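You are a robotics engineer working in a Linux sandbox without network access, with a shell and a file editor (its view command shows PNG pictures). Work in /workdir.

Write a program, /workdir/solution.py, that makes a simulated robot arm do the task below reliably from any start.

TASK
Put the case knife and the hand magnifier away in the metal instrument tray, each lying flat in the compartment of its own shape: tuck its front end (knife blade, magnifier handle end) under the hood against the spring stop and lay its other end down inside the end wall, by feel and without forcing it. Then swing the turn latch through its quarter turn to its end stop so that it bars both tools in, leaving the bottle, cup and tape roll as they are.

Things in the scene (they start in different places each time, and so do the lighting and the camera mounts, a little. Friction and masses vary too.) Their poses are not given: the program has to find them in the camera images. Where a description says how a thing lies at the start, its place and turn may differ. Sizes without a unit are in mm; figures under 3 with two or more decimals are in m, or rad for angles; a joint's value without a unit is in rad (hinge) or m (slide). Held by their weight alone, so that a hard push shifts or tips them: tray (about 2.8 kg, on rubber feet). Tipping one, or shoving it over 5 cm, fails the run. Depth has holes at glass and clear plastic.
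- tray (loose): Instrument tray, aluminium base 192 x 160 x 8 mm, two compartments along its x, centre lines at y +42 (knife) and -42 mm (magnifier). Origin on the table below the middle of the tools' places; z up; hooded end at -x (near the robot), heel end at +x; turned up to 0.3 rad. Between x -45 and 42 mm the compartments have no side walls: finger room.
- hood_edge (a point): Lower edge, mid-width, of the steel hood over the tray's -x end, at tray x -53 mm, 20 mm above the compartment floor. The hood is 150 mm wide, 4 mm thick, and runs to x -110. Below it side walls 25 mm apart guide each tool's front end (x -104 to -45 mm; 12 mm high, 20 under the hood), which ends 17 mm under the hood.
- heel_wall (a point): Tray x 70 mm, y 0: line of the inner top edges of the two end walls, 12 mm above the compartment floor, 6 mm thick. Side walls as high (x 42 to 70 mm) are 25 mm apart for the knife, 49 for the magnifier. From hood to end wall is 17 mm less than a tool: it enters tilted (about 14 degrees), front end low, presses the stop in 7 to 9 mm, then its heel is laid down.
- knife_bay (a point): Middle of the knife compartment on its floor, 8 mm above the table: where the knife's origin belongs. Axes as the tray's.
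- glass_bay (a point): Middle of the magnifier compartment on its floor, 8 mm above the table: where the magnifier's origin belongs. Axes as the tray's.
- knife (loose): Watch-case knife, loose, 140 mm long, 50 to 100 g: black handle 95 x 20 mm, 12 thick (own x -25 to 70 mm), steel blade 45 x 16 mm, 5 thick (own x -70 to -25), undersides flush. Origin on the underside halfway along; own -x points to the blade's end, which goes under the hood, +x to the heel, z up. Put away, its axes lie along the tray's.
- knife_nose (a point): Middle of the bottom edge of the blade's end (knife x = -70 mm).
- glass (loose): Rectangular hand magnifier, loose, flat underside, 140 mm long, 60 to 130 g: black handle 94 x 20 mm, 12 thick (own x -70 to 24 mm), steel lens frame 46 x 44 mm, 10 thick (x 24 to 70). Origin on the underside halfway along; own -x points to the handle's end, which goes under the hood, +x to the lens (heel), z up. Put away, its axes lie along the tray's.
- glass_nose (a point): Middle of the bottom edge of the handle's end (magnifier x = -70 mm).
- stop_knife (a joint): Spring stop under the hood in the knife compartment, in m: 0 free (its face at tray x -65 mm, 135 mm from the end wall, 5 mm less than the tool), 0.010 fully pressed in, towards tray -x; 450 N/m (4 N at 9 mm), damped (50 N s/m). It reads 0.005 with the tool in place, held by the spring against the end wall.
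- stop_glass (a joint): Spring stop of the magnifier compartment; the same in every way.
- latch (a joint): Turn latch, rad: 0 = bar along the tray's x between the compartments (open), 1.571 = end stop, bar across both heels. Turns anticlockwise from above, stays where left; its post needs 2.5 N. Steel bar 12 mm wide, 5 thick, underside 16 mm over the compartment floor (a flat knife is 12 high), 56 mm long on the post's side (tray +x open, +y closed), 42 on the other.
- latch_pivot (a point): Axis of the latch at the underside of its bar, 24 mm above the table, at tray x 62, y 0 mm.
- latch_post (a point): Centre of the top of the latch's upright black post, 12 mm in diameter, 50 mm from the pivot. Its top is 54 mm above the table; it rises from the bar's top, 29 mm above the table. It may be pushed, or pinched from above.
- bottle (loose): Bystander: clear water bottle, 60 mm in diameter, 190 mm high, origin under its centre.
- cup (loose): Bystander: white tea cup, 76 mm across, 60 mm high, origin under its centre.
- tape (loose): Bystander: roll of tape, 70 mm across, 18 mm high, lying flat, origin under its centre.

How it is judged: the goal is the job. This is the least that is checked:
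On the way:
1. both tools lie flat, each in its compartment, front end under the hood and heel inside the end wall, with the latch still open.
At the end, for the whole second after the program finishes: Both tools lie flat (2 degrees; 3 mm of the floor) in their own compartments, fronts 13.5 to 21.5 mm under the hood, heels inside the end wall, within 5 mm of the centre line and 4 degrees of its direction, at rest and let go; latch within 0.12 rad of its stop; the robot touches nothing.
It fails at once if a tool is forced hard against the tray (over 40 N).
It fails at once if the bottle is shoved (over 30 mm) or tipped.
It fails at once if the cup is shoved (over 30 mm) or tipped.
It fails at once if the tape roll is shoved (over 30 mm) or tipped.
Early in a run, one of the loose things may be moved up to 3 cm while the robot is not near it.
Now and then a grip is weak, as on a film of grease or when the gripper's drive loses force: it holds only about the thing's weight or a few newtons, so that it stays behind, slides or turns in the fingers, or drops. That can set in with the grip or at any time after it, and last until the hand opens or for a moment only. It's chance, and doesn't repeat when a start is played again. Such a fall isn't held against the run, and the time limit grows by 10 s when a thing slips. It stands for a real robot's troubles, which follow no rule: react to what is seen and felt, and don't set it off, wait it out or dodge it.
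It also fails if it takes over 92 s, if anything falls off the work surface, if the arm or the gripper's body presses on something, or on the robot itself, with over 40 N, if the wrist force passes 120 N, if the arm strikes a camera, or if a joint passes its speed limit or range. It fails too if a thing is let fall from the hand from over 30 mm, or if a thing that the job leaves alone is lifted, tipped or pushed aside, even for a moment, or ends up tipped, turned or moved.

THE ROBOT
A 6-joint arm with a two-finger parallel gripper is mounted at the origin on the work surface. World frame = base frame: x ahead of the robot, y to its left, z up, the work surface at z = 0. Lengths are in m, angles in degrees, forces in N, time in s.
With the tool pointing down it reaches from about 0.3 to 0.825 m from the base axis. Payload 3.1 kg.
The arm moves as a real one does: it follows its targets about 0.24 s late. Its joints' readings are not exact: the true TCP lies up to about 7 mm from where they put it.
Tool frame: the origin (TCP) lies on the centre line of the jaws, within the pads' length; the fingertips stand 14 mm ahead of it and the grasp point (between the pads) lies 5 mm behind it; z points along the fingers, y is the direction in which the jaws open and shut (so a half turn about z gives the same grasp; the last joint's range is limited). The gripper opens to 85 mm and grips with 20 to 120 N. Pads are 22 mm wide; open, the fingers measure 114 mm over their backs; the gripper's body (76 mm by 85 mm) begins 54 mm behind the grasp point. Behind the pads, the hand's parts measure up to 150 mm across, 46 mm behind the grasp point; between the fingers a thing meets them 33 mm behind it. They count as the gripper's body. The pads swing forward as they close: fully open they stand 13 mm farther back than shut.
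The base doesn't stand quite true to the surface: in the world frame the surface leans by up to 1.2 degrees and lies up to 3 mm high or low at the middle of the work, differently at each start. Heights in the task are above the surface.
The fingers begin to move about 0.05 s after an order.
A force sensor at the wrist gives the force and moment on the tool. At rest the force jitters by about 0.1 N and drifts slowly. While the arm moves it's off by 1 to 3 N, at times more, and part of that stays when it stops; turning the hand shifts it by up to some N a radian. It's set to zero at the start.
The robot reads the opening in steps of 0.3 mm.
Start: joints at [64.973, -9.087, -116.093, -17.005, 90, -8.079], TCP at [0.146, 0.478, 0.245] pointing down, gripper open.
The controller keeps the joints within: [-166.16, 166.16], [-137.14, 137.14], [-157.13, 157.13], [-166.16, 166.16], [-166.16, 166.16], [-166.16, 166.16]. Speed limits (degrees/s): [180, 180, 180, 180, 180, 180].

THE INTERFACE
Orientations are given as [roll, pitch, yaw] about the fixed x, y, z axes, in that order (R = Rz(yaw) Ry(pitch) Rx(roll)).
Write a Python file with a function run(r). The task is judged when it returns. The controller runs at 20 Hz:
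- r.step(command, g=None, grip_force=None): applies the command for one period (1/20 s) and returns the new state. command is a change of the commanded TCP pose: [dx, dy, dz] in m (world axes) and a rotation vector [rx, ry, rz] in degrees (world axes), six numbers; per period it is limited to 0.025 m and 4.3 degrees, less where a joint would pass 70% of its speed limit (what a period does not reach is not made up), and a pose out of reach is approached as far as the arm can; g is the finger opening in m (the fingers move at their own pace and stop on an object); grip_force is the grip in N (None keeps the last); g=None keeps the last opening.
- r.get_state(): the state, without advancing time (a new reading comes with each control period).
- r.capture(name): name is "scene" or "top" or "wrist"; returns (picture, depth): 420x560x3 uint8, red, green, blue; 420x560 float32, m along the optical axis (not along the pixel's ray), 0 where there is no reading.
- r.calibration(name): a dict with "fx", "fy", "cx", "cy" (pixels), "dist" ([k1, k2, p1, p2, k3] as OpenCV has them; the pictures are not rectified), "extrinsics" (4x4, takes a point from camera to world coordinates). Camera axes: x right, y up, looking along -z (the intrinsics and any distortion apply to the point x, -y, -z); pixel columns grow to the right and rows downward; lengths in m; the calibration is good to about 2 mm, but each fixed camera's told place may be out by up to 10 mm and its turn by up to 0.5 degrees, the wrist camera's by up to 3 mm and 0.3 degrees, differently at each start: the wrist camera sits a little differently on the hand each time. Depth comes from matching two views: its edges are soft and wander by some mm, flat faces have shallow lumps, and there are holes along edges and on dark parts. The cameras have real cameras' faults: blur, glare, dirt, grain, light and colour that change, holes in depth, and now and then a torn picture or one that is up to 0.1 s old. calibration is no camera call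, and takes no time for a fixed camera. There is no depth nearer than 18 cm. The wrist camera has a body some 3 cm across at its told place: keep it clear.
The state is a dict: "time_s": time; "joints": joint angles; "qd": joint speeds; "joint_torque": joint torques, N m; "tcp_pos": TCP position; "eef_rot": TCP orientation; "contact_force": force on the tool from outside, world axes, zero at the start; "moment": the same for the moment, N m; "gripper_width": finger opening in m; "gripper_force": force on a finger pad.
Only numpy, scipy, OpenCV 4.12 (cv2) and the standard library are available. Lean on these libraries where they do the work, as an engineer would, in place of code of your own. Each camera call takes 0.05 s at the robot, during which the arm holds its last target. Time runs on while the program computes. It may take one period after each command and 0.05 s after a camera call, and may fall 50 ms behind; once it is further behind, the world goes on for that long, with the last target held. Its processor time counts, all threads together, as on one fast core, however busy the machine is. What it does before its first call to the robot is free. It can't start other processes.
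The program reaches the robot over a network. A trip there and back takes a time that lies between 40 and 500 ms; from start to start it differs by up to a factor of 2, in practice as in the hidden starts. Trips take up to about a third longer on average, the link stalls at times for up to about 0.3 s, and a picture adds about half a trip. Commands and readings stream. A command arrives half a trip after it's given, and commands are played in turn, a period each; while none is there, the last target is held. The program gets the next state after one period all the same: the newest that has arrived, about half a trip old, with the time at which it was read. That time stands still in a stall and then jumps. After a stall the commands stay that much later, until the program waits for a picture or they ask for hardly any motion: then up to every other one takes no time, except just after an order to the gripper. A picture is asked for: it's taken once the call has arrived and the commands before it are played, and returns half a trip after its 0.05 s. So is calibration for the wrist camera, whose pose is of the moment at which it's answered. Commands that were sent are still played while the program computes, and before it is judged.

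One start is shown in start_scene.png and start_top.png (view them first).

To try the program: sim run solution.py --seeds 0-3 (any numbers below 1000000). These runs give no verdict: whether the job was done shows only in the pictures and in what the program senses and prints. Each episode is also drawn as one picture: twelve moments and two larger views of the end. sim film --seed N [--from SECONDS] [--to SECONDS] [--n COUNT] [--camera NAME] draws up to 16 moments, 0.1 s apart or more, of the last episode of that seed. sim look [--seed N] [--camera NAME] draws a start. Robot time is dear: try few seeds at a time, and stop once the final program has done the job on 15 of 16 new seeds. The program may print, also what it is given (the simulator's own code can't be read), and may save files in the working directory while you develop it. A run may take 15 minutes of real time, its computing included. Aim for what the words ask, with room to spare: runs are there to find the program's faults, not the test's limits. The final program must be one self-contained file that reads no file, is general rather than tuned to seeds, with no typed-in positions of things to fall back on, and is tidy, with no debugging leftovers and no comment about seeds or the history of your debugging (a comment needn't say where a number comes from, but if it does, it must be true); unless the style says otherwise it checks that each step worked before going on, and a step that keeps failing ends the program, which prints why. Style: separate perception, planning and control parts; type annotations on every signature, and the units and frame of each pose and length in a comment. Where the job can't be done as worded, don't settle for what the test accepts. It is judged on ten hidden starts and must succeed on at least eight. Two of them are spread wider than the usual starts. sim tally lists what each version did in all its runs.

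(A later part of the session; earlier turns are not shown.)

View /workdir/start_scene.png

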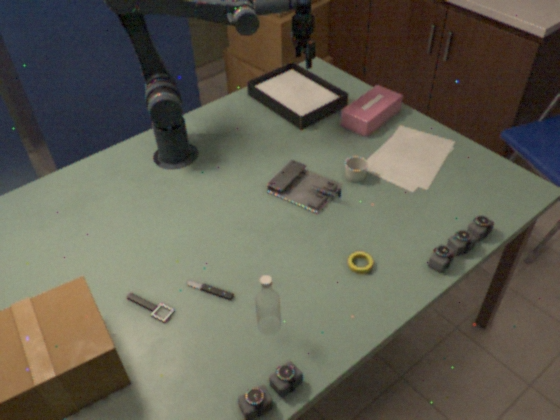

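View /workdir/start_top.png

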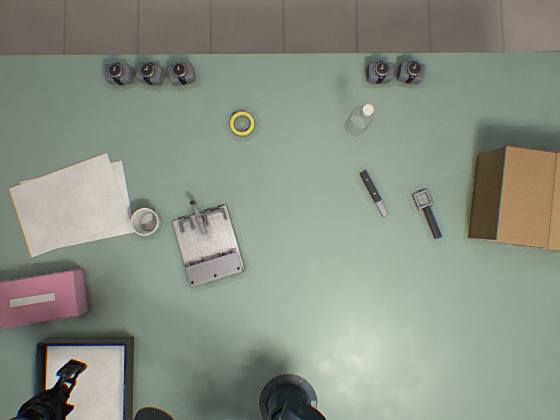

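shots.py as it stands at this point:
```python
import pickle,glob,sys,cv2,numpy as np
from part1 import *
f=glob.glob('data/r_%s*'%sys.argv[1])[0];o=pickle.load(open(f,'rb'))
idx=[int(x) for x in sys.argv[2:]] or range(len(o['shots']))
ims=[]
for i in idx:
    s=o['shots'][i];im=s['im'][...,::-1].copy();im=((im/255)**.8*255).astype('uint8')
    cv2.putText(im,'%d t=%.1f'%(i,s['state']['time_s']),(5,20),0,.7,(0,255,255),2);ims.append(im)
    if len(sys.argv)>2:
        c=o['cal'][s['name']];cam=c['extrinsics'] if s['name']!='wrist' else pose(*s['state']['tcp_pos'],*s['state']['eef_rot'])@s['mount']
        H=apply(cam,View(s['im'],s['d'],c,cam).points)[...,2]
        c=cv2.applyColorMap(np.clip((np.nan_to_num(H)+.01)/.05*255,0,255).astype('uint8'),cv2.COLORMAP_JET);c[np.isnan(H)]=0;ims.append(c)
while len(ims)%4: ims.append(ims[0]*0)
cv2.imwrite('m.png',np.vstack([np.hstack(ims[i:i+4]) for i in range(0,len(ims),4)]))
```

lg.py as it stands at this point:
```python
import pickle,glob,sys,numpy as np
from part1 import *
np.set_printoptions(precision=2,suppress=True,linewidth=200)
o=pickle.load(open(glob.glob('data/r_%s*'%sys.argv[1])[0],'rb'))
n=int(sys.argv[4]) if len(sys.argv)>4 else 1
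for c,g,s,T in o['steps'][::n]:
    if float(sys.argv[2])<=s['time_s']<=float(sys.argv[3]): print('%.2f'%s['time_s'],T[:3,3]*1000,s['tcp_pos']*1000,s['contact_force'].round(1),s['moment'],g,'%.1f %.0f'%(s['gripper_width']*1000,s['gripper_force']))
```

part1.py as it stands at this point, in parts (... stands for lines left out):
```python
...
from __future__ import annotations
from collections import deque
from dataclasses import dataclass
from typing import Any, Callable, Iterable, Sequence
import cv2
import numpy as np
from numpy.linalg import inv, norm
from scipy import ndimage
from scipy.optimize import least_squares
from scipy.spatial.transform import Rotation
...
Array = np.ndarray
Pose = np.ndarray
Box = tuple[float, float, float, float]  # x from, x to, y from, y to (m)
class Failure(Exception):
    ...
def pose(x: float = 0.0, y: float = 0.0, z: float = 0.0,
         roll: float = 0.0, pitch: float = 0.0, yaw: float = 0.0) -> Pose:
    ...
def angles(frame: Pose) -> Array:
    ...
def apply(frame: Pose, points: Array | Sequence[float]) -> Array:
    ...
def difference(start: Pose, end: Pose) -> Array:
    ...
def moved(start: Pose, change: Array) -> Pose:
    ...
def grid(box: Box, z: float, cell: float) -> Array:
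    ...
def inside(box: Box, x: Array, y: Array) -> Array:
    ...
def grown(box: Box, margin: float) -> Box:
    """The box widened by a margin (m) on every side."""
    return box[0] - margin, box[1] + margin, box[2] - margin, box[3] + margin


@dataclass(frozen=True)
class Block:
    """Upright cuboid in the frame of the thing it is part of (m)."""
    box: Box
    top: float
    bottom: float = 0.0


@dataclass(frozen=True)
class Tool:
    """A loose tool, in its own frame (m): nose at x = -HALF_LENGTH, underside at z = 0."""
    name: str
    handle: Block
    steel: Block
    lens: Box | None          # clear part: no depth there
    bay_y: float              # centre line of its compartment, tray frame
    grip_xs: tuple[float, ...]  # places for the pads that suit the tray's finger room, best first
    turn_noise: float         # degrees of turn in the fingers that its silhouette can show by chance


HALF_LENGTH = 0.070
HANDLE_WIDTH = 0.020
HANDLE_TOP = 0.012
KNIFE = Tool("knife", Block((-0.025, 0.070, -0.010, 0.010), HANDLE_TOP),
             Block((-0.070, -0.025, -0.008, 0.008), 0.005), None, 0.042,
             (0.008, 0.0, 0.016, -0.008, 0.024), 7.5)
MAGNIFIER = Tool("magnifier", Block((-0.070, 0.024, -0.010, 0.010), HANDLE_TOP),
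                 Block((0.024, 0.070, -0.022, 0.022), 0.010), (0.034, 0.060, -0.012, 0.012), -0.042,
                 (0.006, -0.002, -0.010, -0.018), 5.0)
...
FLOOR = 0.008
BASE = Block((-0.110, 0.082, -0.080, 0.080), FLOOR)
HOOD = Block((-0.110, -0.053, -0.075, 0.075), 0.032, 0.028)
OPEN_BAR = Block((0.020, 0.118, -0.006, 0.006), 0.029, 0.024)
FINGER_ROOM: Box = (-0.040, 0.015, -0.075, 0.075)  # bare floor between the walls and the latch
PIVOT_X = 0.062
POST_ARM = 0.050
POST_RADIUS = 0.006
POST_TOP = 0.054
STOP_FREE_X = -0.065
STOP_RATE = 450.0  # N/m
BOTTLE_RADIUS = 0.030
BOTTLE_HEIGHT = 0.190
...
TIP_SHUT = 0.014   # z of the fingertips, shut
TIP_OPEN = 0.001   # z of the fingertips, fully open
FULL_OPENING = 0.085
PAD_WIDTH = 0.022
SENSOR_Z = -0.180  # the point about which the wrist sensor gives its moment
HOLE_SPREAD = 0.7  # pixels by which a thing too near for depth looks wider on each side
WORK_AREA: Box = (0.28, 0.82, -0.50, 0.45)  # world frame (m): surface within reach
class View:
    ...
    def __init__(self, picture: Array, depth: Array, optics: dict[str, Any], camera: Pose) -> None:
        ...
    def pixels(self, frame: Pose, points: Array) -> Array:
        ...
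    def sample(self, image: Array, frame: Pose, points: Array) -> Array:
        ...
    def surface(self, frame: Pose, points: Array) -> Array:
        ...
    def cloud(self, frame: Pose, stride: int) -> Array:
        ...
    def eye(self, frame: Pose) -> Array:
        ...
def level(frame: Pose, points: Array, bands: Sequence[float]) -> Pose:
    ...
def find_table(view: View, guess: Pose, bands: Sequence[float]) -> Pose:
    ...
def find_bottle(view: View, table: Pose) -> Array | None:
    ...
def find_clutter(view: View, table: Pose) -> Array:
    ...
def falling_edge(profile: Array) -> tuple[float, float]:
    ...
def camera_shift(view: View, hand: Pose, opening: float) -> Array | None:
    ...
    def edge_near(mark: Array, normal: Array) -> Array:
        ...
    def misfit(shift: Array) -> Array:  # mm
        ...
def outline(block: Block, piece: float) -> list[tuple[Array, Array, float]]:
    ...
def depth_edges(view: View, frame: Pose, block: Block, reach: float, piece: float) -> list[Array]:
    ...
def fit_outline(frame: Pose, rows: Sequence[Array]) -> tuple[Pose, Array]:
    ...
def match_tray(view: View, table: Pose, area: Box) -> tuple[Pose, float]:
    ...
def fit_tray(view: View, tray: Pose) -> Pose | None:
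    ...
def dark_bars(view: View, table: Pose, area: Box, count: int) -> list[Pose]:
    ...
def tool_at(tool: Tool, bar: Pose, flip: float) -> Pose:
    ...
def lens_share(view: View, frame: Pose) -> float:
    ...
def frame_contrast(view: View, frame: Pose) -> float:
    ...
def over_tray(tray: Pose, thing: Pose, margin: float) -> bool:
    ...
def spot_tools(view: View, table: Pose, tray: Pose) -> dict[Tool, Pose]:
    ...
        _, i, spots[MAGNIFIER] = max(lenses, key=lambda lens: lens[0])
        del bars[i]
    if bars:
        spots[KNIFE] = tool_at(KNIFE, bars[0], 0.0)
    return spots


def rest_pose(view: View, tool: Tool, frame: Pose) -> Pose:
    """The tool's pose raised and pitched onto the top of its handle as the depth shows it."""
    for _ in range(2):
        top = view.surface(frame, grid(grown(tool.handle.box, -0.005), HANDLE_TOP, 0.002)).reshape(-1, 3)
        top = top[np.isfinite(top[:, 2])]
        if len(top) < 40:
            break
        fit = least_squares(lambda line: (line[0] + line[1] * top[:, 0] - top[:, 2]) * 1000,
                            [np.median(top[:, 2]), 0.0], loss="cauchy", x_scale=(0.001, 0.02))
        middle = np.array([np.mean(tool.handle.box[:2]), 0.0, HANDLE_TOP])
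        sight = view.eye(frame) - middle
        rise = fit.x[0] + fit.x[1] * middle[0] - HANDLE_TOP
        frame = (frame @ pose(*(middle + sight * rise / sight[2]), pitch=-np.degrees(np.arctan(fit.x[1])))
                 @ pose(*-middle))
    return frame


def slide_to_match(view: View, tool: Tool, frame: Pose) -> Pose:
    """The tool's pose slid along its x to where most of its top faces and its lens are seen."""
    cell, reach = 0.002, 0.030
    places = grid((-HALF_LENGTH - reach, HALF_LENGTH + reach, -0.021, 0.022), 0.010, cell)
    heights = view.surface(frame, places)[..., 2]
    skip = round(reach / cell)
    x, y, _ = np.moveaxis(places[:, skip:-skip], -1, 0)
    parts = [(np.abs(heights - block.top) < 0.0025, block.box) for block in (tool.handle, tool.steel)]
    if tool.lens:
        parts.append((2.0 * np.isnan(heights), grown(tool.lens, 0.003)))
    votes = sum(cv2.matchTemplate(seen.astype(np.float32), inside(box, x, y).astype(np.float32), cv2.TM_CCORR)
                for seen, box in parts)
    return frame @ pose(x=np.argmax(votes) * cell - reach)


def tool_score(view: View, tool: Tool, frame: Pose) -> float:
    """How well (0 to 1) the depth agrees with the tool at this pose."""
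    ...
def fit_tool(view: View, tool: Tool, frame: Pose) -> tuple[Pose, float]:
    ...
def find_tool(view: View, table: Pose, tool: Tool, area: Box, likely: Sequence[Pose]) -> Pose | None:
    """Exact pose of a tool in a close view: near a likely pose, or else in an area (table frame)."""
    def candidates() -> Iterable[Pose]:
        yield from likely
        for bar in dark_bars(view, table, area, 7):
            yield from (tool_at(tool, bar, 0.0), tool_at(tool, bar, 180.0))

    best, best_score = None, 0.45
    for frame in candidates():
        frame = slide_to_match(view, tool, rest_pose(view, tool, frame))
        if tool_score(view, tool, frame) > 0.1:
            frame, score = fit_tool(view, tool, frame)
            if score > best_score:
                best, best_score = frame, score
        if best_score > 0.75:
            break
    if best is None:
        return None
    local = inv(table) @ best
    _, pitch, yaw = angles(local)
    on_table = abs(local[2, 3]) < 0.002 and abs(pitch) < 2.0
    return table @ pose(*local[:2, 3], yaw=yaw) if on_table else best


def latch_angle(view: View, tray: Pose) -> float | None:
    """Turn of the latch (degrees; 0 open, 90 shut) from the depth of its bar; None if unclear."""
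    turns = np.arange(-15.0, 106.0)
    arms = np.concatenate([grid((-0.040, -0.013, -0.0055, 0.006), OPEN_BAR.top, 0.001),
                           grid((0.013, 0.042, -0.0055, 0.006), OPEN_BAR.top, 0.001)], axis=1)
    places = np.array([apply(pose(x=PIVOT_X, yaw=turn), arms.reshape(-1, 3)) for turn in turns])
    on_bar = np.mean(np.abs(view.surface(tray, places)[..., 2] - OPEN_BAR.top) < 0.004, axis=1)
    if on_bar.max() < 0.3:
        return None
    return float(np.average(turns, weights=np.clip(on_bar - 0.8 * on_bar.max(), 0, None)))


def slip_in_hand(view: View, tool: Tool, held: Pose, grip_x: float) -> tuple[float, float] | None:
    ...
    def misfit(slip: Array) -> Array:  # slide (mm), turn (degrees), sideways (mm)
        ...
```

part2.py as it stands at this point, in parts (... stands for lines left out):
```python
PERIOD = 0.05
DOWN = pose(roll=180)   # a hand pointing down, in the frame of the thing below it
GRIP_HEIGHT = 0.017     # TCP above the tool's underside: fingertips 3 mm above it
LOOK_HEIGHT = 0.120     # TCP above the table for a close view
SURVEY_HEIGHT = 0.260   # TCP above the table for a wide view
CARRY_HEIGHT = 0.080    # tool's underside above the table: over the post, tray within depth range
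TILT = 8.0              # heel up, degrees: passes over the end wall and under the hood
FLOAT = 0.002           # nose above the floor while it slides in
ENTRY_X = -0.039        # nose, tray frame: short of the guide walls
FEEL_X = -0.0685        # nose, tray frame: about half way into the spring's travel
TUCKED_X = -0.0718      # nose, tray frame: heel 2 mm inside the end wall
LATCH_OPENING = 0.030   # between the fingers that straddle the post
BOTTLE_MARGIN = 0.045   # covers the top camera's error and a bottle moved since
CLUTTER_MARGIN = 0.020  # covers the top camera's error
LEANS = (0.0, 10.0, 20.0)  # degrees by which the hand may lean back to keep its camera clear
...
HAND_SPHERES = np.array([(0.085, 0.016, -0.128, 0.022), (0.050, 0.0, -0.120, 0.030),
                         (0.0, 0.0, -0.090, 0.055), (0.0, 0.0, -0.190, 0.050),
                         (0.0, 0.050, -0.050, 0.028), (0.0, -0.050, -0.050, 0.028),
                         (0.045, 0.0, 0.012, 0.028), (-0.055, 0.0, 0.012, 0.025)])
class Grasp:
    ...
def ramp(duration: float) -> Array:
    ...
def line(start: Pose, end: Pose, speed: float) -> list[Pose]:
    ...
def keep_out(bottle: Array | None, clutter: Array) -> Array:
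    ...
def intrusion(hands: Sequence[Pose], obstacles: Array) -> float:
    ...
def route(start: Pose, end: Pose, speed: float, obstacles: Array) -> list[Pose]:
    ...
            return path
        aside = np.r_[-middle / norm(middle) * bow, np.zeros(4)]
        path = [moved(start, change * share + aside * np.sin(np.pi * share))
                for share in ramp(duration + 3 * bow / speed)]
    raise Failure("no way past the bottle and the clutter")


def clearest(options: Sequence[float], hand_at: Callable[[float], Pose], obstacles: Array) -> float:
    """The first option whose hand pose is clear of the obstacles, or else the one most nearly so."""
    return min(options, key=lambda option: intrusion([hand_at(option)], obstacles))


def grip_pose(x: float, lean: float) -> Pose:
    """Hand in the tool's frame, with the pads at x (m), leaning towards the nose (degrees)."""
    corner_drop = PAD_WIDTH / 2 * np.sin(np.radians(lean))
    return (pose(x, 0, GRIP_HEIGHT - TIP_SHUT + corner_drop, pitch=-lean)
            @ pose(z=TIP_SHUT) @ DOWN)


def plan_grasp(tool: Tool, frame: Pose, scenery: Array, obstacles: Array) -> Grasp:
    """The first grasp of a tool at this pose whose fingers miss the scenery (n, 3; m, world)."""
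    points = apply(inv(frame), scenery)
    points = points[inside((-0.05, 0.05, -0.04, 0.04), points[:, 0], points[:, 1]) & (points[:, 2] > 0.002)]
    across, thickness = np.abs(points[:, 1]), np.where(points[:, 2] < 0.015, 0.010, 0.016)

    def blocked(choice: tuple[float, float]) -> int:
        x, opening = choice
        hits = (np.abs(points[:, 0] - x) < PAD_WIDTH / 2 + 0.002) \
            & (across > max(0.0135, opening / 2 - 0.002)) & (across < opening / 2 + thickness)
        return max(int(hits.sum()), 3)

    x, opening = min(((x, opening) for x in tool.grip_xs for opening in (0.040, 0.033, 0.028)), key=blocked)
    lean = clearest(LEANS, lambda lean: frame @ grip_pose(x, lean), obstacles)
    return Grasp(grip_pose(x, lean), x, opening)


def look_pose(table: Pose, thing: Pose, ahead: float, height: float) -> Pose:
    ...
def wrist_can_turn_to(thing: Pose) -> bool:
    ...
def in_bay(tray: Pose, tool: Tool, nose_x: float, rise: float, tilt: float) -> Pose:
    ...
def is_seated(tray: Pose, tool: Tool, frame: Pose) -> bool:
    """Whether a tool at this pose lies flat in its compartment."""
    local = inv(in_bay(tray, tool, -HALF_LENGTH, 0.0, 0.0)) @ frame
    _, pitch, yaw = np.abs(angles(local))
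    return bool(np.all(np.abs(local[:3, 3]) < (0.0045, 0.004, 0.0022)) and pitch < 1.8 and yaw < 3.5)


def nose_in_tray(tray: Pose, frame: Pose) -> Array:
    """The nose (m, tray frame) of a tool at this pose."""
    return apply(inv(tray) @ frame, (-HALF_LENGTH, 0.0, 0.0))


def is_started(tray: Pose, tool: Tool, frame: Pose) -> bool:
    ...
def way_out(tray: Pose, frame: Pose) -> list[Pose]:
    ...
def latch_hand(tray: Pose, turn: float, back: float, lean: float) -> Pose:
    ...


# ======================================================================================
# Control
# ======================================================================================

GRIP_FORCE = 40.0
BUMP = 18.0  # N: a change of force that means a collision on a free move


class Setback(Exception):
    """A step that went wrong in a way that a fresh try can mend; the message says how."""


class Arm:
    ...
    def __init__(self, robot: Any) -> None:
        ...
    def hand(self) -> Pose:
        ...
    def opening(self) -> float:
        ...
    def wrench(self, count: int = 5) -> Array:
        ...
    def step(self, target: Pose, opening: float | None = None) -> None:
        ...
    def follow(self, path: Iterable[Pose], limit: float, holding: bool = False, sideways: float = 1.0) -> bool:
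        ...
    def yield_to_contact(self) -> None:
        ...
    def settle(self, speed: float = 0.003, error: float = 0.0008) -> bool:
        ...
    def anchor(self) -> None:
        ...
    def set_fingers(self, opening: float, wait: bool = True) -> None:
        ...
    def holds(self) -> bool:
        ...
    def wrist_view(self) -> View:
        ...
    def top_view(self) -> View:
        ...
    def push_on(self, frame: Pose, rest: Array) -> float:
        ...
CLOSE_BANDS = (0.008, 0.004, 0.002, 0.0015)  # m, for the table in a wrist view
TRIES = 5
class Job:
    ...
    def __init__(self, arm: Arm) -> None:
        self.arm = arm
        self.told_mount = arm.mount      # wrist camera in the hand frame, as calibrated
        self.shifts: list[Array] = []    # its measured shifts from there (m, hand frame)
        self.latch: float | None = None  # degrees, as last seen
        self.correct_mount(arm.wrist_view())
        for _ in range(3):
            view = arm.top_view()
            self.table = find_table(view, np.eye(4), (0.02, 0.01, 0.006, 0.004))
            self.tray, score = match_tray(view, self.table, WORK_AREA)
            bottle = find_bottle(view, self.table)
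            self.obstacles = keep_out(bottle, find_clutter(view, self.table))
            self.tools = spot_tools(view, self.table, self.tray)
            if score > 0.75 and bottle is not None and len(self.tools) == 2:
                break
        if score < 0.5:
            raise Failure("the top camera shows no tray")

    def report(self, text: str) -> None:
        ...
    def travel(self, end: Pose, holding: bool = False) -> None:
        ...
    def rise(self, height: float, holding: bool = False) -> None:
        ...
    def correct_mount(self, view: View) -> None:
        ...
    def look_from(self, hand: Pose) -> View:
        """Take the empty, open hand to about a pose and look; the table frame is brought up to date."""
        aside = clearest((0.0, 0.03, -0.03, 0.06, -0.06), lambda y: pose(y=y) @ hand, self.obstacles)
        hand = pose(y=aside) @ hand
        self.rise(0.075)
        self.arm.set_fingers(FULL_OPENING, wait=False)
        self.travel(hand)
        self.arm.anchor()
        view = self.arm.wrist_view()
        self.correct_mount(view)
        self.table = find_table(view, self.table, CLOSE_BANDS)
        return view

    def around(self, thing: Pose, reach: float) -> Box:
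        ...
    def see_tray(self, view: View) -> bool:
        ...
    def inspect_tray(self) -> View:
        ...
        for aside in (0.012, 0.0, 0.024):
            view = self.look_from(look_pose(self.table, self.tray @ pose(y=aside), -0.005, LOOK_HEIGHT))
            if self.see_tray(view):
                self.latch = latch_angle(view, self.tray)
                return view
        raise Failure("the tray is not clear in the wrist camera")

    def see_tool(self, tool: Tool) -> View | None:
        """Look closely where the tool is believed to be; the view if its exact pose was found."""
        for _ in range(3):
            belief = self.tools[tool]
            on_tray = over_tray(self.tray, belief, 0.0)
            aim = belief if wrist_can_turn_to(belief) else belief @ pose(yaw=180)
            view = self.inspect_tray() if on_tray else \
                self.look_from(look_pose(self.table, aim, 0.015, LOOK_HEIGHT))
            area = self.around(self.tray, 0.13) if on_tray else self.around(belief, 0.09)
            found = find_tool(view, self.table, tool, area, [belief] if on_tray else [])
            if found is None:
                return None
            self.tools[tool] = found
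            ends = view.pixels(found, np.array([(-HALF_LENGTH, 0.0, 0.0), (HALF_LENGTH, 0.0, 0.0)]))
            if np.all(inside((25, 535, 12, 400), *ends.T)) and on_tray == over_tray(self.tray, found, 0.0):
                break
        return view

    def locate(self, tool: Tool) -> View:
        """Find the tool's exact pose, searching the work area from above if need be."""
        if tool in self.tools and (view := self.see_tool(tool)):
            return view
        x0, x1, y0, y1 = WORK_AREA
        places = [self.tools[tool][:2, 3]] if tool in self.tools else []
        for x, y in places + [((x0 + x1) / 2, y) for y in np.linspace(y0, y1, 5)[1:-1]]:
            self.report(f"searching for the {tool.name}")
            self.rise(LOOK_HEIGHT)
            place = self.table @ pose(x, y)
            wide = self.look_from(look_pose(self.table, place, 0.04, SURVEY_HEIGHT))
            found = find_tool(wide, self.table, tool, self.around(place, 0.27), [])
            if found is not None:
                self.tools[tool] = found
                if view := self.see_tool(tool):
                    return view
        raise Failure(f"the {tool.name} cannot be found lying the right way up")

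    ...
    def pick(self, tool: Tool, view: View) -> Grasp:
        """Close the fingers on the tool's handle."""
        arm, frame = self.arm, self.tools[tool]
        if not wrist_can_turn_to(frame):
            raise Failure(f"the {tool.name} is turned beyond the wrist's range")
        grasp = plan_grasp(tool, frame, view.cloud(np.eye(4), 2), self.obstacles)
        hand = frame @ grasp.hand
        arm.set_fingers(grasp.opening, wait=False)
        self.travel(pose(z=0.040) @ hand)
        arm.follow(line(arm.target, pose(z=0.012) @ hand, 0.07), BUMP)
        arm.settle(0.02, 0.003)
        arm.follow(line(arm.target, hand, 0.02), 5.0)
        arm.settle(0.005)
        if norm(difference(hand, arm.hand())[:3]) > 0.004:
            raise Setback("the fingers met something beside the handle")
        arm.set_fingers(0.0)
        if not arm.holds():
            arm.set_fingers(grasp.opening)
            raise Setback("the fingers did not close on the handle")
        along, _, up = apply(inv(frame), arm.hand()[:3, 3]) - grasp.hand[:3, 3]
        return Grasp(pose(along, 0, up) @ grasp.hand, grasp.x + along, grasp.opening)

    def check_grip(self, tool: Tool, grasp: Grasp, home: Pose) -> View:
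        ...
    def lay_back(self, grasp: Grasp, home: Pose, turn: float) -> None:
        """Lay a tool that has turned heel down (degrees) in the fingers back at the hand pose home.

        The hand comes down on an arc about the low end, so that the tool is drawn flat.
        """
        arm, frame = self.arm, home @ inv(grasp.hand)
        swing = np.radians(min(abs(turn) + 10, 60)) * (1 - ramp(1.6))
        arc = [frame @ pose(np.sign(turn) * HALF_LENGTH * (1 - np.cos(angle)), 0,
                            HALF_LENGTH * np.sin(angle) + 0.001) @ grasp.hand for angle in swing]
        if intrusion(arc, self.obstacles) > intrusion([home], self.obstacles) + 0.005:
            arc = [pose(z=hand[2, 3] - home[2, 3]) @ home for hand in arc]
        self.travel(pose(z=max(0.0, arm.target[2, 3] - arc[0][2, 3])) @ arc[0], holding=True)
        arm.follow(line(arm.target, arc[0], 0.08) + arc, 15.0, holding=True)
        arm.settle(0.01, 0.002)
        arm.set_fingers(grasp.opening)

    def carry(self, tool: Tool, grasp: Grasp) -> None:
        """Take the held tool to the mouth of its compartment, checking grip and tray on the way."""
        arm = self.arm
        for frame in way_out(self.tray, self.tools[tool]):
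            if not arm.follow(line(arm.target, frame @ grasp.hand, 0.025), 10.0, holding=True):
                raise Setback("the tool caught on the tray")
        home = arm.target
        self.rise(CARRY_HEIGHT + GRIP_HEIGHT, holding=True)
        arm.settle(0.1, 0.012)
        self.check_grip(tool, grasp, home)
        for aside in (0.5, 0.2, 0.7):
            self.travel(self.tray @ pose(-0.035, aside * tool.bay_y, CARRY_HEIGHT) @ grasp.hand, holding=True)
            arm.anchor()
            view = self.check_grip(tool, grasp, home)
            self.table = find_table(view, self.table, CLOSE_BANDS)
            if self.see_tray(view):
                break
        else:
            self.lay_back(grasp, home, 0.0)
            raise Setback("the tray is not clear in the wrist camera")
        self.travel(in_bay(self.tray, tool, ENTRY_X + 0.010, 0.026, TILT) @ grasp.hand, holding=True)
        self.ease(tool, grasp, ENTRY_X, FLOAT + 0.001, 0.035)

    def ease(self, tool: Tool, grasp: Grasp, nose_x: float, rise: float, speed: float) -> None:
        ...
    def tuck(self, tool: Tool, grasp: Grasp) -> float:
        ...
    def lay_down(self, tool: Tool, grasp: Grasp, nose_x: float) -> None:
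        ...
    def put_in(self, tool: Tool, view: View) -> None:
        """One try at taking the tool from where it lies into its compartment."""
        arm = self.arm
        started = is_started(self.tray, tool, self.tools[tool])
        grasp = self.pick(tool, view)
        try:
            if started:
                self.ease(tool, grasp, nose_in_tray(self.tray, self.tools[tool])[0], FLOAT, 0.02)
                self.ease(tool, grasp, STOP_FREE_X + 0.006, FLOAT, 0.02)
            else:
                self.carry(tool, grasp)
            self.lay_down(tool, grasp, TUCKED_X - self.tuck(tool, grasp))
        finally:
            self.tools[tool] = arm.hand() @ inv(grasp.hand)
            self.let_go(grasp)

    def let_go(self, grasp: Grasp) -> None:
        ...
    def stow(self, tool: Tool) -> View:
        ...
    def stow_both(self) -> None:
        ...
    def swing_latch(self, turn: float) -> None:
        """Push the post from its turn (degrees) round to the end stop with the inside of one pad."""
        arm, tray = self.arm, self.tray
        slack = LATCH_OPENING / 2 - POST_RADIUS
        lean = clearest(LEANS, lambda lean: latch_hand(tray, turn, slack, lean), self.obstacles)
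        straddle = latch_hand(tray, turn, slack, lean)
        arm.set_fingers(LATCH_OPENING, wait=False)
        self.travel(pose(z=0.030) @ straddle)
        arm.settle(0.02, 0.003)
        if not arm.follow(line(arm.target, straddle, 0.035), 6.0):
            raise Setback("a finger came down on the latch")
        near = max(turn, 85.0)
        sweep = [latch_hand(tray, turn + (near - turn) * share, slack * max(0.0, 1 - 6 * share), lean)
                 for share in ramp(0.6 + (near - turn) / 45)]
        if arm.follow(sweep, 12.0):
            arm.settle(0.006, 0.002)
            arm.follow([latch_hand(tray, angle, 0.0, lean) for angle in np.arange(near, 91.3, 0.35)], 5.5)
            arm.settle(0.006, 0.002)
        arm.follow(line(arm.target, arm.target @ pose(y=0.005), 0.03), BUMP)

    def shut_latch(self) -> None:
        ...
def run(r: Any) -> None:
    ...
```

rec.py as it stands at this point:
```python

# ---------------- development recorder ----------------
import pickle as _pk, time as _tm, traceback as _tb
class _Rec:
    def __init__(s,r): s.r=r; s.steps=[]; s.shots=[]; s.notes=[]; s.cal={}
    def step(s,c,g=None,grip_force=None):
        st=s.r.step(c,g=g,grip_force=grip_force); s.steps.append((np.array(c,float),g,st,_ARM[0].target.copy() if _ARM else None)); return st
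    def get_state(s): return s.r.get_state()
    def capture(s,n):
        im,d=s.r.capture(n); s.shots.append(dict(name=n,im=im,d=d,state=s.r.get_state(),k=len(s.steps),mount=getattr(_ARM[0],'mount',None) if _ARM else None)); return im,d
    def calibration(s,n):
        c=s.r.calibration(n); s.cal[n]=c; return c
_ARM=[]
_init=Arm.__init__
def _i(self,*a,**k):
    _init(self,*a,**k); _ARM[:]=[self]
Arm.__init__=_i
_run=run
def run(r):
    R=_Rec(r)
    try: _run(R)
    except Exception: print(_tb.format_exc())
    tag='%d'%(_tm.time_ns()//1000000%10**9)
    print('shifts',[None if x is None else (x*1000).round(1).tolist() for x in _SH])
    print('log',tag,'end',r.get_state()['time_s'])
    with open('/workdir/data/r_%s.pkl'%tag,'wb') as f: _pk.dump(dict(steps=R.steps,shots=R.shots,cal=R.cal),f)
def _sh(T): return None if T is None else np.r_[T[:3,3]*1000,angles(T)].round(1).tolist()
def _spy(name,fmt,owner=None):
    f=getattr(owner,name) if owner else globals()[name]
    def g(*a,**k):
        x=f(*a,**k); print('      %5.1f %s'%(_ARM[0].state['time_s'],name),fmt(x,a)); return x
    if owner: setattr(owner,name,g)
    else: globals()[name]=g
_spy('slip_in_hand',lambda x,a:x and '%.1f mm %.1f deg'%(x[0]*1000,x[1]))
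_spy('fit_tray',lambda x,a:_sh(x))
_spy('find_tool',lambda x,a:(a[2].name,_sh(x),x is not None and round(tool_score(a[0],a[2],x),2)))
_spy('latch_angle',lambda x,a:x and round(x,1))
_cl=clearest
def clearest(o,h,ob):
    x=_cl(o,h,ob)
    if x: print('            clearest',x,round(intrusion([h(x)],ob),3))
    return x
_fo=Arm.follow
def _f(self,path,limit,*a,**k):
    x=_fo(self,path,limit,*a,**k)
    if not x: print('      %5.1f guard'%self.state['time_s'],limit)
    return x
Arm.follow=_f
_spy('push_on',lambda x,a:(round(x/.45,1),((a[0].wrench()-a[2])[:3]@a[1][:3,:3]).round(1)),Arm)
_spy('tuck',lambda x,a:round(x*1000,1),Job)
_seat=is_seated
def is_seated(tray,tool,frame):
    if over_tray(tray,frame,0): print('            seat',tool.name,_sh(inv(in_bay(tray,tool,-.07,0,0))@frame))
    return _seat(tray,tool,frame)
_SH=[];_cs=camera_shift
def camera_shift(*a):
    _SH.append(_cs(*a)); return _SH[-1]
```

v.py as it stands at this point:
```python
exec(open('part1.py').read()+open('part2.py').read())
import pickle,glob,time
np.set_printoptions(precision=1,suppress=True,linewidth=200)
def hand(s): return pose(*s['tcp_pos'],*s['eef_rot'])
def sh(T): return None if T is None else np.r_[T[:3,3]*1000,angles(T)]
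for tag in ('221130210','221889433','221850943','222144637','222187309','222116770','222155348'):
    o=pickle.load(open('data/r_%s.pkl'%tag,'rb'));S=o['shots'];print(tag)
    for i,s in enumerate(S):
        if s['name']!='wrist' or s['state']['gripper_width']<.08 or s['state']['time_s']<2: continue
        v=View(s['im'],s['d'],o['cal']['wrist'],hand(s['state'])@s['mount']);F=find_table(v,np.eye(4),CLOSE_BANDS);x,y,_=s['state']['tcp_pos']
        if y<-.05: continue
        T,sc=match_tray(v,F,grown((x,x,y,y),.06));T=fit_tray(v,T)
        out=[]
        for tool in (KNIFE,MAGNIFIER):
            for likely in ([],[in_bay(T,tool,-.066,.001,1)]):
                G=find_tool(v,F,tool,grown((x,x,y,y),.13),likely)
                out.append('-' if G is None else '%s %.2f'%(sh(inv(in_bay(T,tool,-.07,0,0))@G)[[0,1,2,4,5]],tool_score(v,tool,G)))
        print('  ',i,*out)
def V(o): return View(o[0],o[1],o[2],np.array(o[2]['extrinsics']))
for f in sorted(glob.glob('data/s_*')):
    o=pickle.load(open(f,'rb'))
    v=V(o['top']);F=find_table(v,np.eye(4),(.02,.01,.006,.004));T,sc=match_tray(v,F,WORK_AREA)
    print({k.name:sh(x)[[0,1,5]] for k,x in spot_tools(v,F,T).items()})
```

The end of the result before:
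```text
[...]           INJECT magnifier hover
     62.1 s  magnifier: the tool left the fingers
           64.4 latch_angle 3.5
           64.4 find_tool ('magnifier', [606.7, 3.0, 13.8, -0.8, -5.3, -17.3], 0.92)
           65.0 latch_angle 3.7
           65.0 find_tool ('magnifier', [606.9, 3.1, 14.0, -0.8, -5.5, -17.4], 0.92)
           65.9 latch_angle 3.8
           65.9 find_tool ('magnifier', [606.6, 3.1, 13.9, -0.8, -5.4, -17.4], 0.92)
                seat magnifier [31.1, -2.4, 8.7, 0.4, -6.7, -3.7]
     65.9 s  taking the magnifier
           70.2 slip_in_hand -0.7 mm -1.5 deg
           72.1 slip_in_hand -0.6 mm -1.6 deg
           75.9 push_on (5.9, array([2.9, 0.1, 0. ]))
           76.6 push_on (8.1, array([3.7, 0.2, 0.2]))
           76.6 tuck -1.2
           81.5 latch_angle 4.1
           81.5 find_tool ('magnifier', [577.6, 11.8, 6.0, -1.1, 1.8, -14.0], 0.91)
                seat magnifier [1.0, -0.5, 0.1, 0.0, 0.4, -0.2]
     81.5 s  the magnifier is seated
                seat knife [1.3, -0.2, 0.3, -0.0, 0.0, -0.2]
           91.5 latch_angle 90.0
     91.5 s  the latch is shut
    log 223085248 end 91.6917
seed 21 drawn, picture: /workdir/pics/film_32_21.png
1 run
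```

```bash
cd /workdir; python3 shots.py 222842113 4 5 7 8
```

View /workdir/m.png

View /workdir/pics/film_31_20.png

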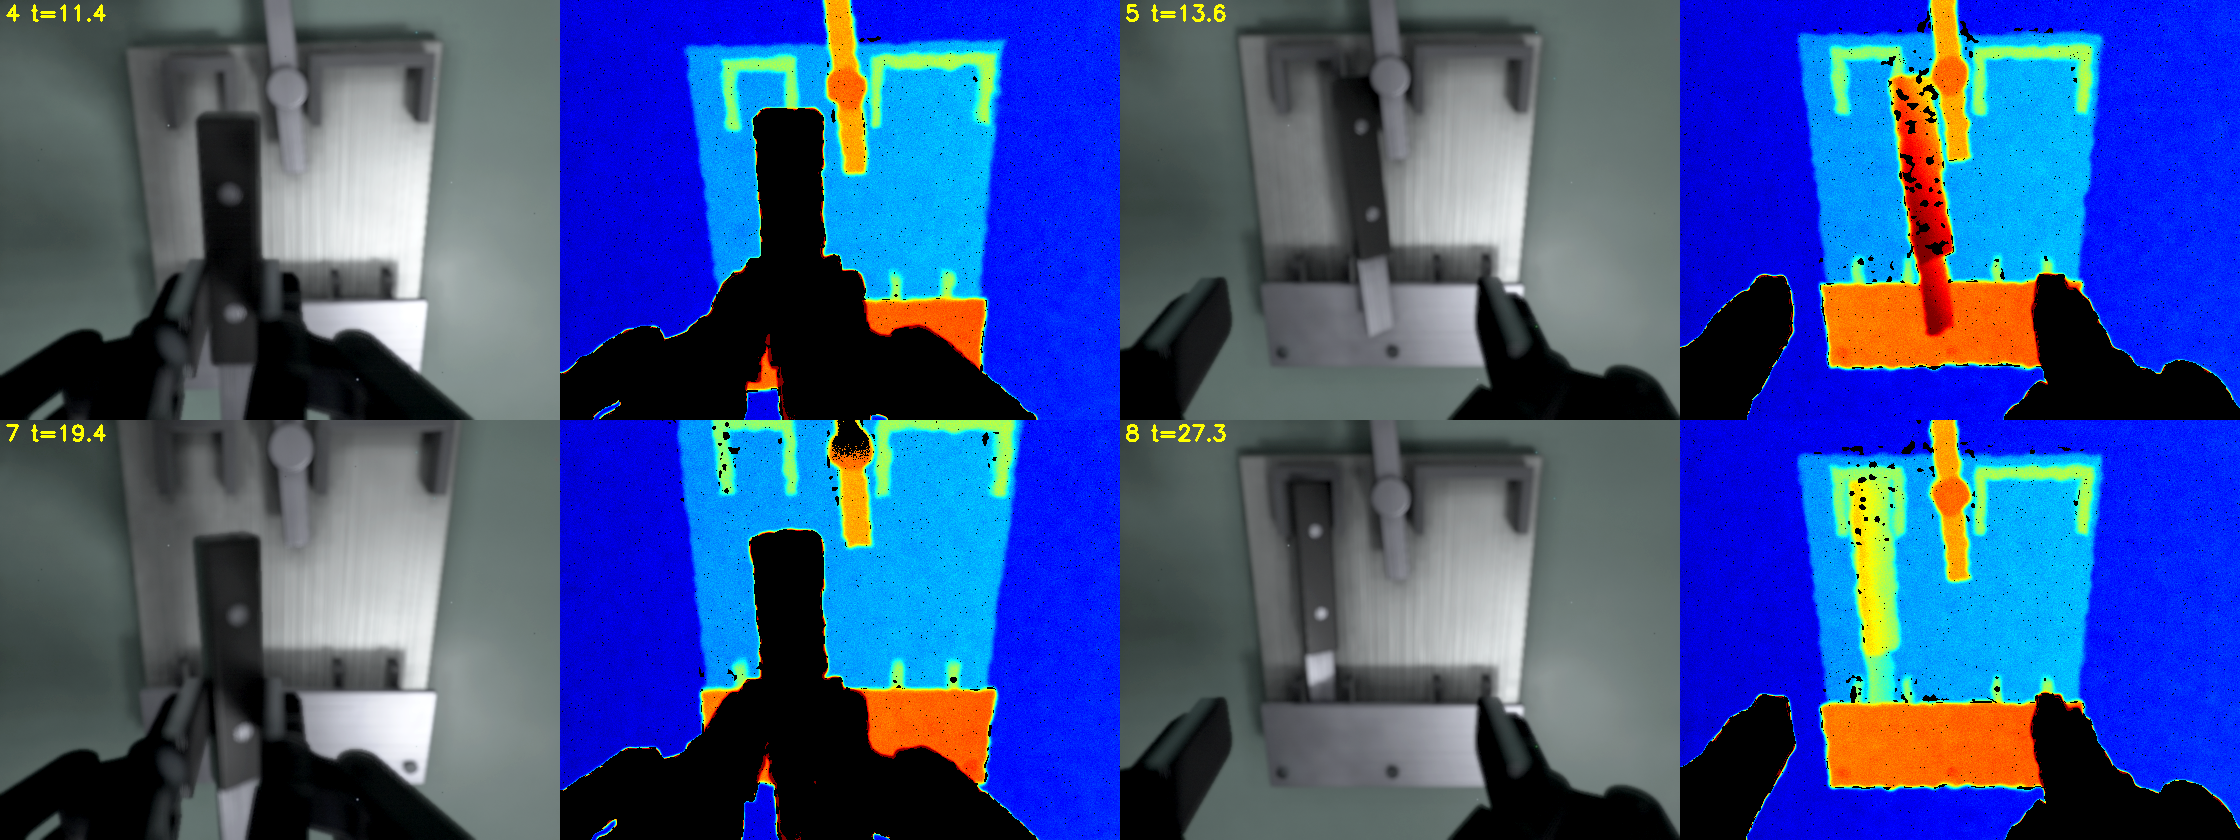

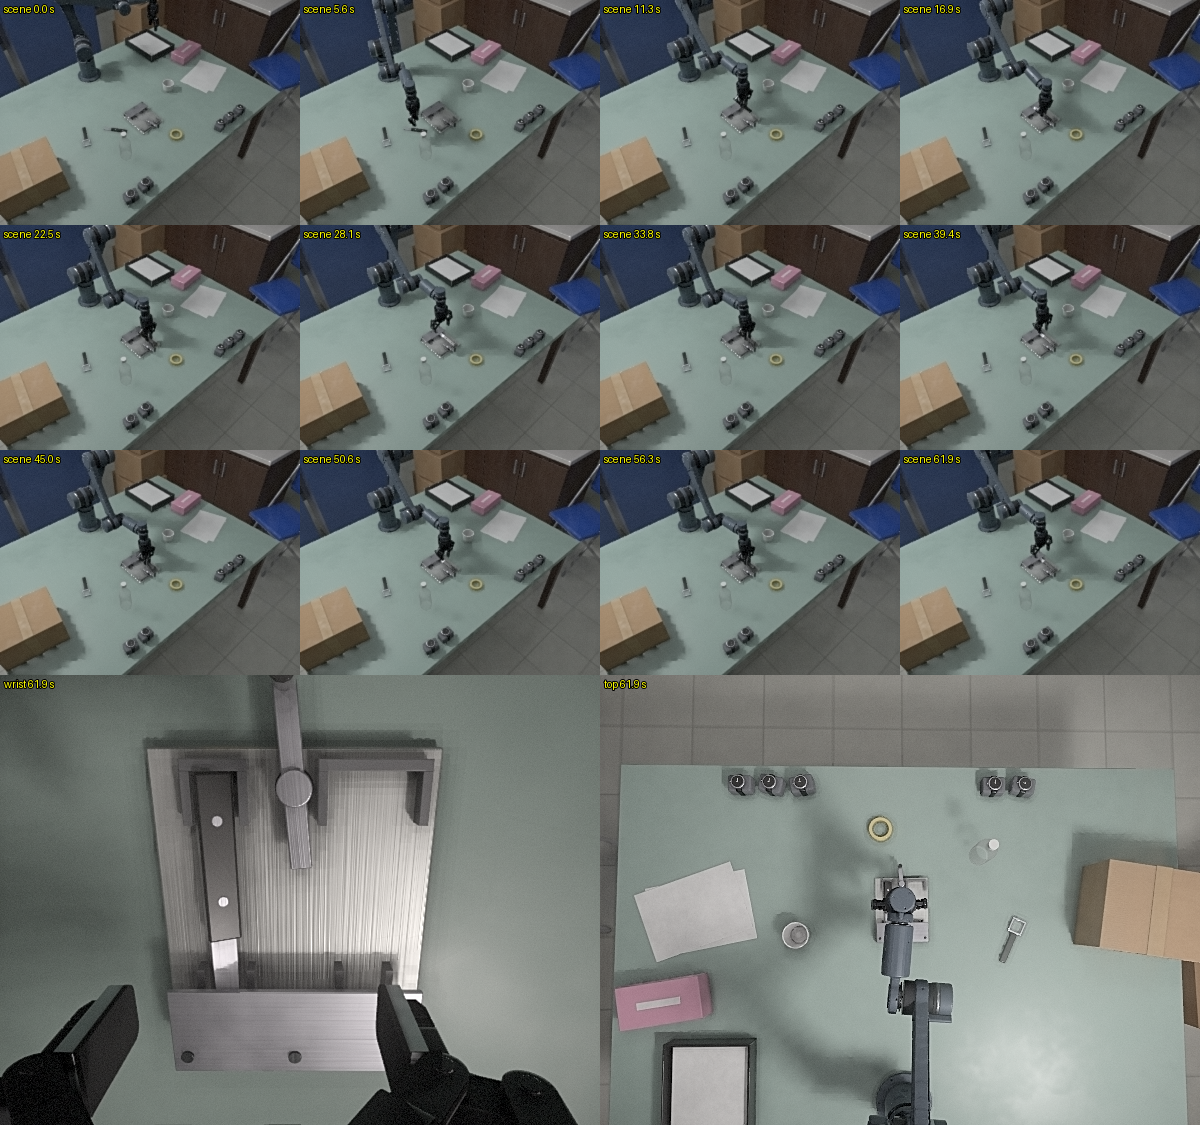

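```bash
cd /workdir; python3 lg.py 222842113 17.2 17.5 | cut -c90-; python3 lg.py 222842113 31.5 31.6 | cut -c90-;python3 lg.py 223085248 33.5 33.6 | cut -c90-;python3 lg.py 223085248 70.0 70.1 | cut -c90-; python3 - <<'E'
def rep(a,b):
    global s
    assert s.count(a)==1,(s.count(a),a)
    s=s.replace(a,b)
s=open('part1.py').read()
a=s.index('def rest_pose('); b=s.index('def slide_to_match(')
s=s[:a]+'''def rest_pose(view: View, tool: Tool, frame: Pose) -> Pose:
    """The tool's pose raised and tipped onto the top of its handle as the depth shows it."""
    middle = np.array([np.mean(tool.handle.box[:2]), 0.0, HANDLE_TOP])
    for _ in range(2):
        top = view.surface(frame, grid(grown(tool.handle.box, -0.005), HANDLE_TOP, 0.002)).reshape(-1, 3)
        top = top[np.isfinite(top[:, 2])] - middle
        if len(top) < 40:
            break
        design = np.c_[top[:, :2], np.ones(len(top))] * 1000  # mm
        fit = least_squares(lambda plane: design @ plane - top[:, 2] * 1000, [0.0, 0.0, np.median(top[:, 2])],
                            lambda plane: design, loss="cauchy", x_scale="jac", ftol=1e-4)
        slope_x, slope_y = np.degrees(np.arctan(fit.x[:2]))
        sight = view.eye(frame) - middle
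        frame = (frame @ pose(*(middle + sight * fit.x[2] / sight[2]), roll=slope_y, pitch=-slope_x)
                 @ pose(*-middle))
    return frame


def upright(table: Pose, frame: Pose) -> Pose:
    """A tool's pose without its roll, which is too uncertain to act on; exactly flat if on the table."""
    axis = inv(table) @ frame @ pose(z=HANDLE_TOP / 2)
    x, y, z = axis[:3, 3]
    _, pitch, yaw = angles(axis)
    if abs(z - HANDLE_TOP / 2) < 0.002 and abs(pitch) < 2.0:
        return table @ pose(x, y, yaw=yaw)
    return table @ pose(x, y, z, pitch=pitch, yaw=yaw) @ pose(z=-HANDLE_TOP / 2)


'''+s[b:]
a=s.index('    if best is None:\n        return None\n    local'); b=s.index('def latch_angle(')
s=s[:a]+"    return None if best is None else upright(table, best)\n\n\n"+s[b:]
rep("(0.006, -0.002, -0.010, -0.018), 5.0)","(0.006, -0.002, -0.010, -0.018), 6.0)")
open('part1.py','w').write(s)

s=open('part2.py').read()
rep('''def clearest(options: Sequence[float], hand_at: Callable[[float], Pose], obstacles: Array) -> float:
    """The first option whose hand pose is clear of the obstacles, or else the one most nearly so."""
    return min(options, key=lambda option: intrusion([hand_at(option)], obstacles))''',
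'''def clearest(options: Sequence[float], hands_at: Callable[[float], list[Pose]], obstacles: Array) -> float:
    """The first option whose hand poses are clear of the obstacles, or else the one most nearly so."""
    return min(options, key=lambda option: intrusion(hands_at(option), obstacles))''')
rep('''def plan_grasp(tool: Tool, frame: Pose, scenery: Array, obstacles: Array) -> Grasp:
    """The first grasp of a tool at this pose whose fingers miss the scenery (n, 3; m, world)."""''',
'''def plan_grasp(tool: Tool, frame: Pose, tray: Pose, scenery: Array, obstacles: Array) -> Grasp:
    """The first grasp of a tool at this pose whose fingers miss the scenery (n, 3; m, world)."""''')
rep("    lean = clearest(LEANS, lambda lean: frame @ grip_pose(x, lean), obstacles)",
"""    places = (frame, in_bay(tray, tool, *APPROACH, TILT))
    lean = clearest(LEANS, lambda lean: [place @ grip_pose(x, lean) for place in places], obstacles)""")
rep("in_bay(self.tray, tool, ENTRY_X + 0.010, 0.026, TILT)","in_bay(self.tray, tool, *APPROACH, TILT)")
rep("ENTRY_X = ","APPROACH = (-0.029, 0.026)  # nose, tray x and height above the floor, before it comes down\nENTRY_X = ")
rep("plan_grasp(tool, frame, view","plan_grasp(tool, frame, self.tray, view")
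rep("lambda y: pose(y=y) @ hand,","lambda y: [pose(y=y) @ hand],")
rep("        lean = clearest(LEANS, lambda lean: latch_hand(tray, turn, slack, lean), self.obstacles)\n",
"""        far = norm(latch_hand(tray, turn, slack, 0.0)[:2, 3]) > EASY_REACH
        lean = clearest(LEANS[-1:] if far else LEANS,
                        lambda lean: [latch_hand(tray, turn, slack, lean)], self.obstacles)
""")
rep("LEANS = ","EASY_REACH = 0.78       # from the base axis; farther out the hand leans back to reach\nLEANS = ")
rep('''def nose_in_tray(''','''def near_bay(tray: Pose, tool: Tool, frame: Pose) -> bool:
    """Whether a tool at this pose is roughly where it belongs."""
    offset = difference(in_bay(tray, tool, -HALF_LENGTH, 0.0, 0.0), frame)
    return bool(norm(offset[:2]) < 0.025 and abs(offset[5]) < 15.0)


def nose_in_tray(''')
a=s.index('    def see_tool('); b=s.index('    def locate(')
s=s[:a]+'''    def see_tool(self, tool: Tool) -> View | None:
        """Look closely where the tool is believed to be; the view if its exact pose was found.

        Near its compartment, the tool is seen in one picture with the whole tray.
        """
        for _ in range(3):
            belief = self.tools[tool]
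            with_tray = near_bay(self.tray, tool, belief)
            if with_tray:
                view = self.inspect_tray()
            else:
                aim = belief if wrist_can_turn_to(belief) else belief @ pose(yaw=180)
                view = self.look_from(look_pose(self.table, aim, 0.015, LOOK_HEIGHT))
            likely = [in_bay(self.tray, tool, -HALF_LENGTH, 0.0, 0.0)] if with_tray else []
            found = find_tool(view, self.table, tool, self.around(belief, 0.10), likely)
            if found is None:
                return None
            self.tools[tool] = found
            ends = view.pixels(found, np.array([(-HALF_LENGTH, 0.0, 0.0), (HALF_LENGTH, 0.0, 0.0)]))
            whole = np.all(inside((25, 535, 5, 410), *ends.T))
            if with_tray if near_bay(self.tray, tool, found) else whole:
                break
        return view

'''+s[b:]
rep('''        self.travel(pose(z=0.040) @ hand)
''','''        self.travel(pose(z=0.040) @ hand)
''')
a=s.index('    def carry('); b=s.index("        home = arm.target\n")
s=s[:a]+'''    def lift_out(self, tool: Tool, grasp: Grasp) -> Pose:
        """Raise the held tool to carrying height; returns the hand pose from which it went up."""
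        arm = self.arm
        for frame in way_out(self.tray, self.tools[tool]):
            if not arm.follow(line(arm.target, frame @ grasp.hand, 0.025), 10.0, holding=True):
                raise Setback("the tool caught on the tray")
        home = arm.target
        self.rise(CARRY_HEIGHT + GRIP_HEIGHT, holding=True)
        return home

    def carry(self, tool: Tool, grasp: Grasp) -> None:
        """Take the held tool to the mouth of its compartment, checking grip and tray on the way."""
        arm = self.arm
        home = self.lift_out(tool, grasp)
'''+s[s.index("        arm.settle(0.1, 0.012)"):]
rep('''        grasp = self.pick(tool, view)
        try:
            if started:''','''        first_place = self.first_places.setdefault(tool, self.tools[tool])
        grasp = self.pick(tool, view)
        try:
            if arm.opening() > SQUARE_OPENING and over_tray(self.tray, self.tools[tool], 0.03) \\
                    and self.tools[tool] is not first_place:
                self.lift_out(tool, grasp)
                self.lay_back(grasp, pose(z=0.002) @ first_place @ grasp.hand, 0.0)
                raise Setback("the tool was gripped askew and is laid flat on the table")
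            if started:''')
rep("        self.latch: float | None","        self.first_places: dict[Tool, Pose] = {}  # where each tool lay on the table\n        self.latch: float | None")
rep("BUMP = 18.0","SQUARE_OPENING = 0.0193  # m: the soft pads close farther than this on a handle held squarely\nBUMP = 18.0")
rep("HALF_LENGTH * np.sin(angle) + 0.001","HALF_LENGTH * np.sin(angle) + 0.003")
open('part2.py','w').write(s)
s=open('rec.py').read()
rep("intrusion([h(x)],ob)","intrusion(h(x),ob)")
open('rec.py','w').write(s)
E
OMP_NUM_THREADS=1 python3 - <<'E'
s=open('/workdir/v.py').read()
s=s[:s.index('def V(o)')].replace("'221130210','221889433','221850943','222144637','222187309','222116770','222155348'","'222842113','223085248','222187309','222144637'")
exec(s)
E
```

```text
None 20.5 39
None 20.5 39
None 20.5 39
None 20.5 39
None 20.5 39
None 20.5 39
None 20.5 39
None 20.5 39
e 18.6 42
e 18.6 42
e 18.6 42
e 18.6 42
e 18.6 42
222842113
   5 - - - -
   8 [ 1.   0.1  4.4 -0.2  0.2] 0.52 [ 1.   0.1  4.3 -0.2  0.2] 0.55 - -
   9 [ 1.   0.3  4.2 -0.1  0.6] 0.63 [ 0.9  0.4  4.2 -0.2  0.5] 0.62 - -
   10 [ 1.5  0.7  3.9 -0.2  0.4] 0.58 [1.4 0.6 4.1 0.  0.6] 0.48 - -
   11 [ 1.   0.9  3.8 -0.   0.3] 0.66 [ 1.1  0.7  3.7 -0.1  0.3] 0.66 - -
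223085248
   8 [ 5.7  0.9  6.5 -5.2  0.4] 0.84 [ 5.8  0.6  6.4 -5.2  0.4] 0.84 - -
   9 [ 1.  -0.5  0.2 -0.1 -0.4] 0.87 [ 1.3 -0.3  0.2 -0.2 -0.4] 0.83 - -
   16 [ 1.4 -0.2  0.3  0.1 -0. ] 0.86 [ 1.3 -0.2  0.3  0.1 -0.1] 0.88 [31.  -2.5  8.5 -6.6 -3.7] 0.92 [31.  -2.6  8.5 -6.6 -3.7] 0.92
   17 [ 1.4 -0.4  0.2 -0.1 -0.5] 0.90 [ 1.3 -0.3  0.2 -0.1 -0.5] 0.90 [31.3 -2.3  8.8 -6.9 -3.7] 0.91 [31.4 -2.4  8.8 -6.7 -3.8] 0.92
   18 [ 1.  -0.2  0.1  0.2  0.1] 0.86 [ 1.3 -0.   0.1  0.   0.3] 0.90 [31.  -2.6  8.7 -6.7 -3.7] 0.91 [31.1 -2.7  8.6 -6.6 -3.7] 0.93
   21 [ 1.  -0.3  0.2 -0.1 -0.2] 0.88 [ 1.3 -0.   0.3  0.  -0.4] 0.83 [ 0.8 -0.6  0.2  0.2 -0.4] 0.91 [ 0.7 -0.4  0.2  0.1 -0.5] 0.91
   22 [ 1.1 -0.4  0.2 -0.6 -0.7] 0.72 [ 1.1 -0.2  0.2 -0.3 -0.6] 0.75 [ 1.3 -0.3  0.3 -0.2 -0.5] 0.54 [ 1.1 -0.2  0.3 -0.2 -0.2] 0.52
222187309
   5 [ 0.4 -0.7 -0.  -0.6 -0.8] 0.84 [ 0.4 -0.3  0.1 -0.4 -0.3] 0.83 - -
   6 [ 0.4 -0.2  0.2 -0.4 -0.7] 0.89 [ 0.4 -0.1  0.1 -0.4 -0.3] 0.89 - -
   7 [ 0.9 -0.1  0.2 -0.4 -0.9] 0.87 [ 0.9  0.1  0.2 -0.2 -0.4] 0.88 - -
   8 [ 0.6  0.8  0.9 -0.7  0.7] 0.86 [ 0.7  0.9  0.9 -0.7  0.7] 0.87 - -
   9 [ 0.8  1.4  0.8 -0.5  0.6] 0.88 [ 0.9  1.6  0.9 -0.5  1.3] 0.88 - -
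222144637
   5 [ 2.7  0.4  0.3 -0.3 -0.6] 0.89 [ 2.4  0.2  0.4 -0.1 -0.3] 0.91 - -
   6 [ 1.2  2.2  0.9 -0.4  1.2] 0.90 [ 1.2  2.3  0.9 -0.5  1.2] 0.90 - -
   10 [ 1.8  2.4  1.1 -0.5  0.8] 0.89 [ 1.9  2.3  1.1 -0.5  0.9] 0.89 [ 0.6 -1.4  0.4 -0.2 -0.5] 0.92 [ 0.8 -1.   0.3  0.1  0.1] 0.92
   11 [ 1.7  1.9  0.8 -1.2  0. ] 0.71 [ 1.6  1.9  0.9 -1.1  0. ] 0.73 [-0.3 -1.5  0.4 -0.  -0.6] 0.60 [-0.3 -1.5  0.4 -0.  -0.6] 0.60
```

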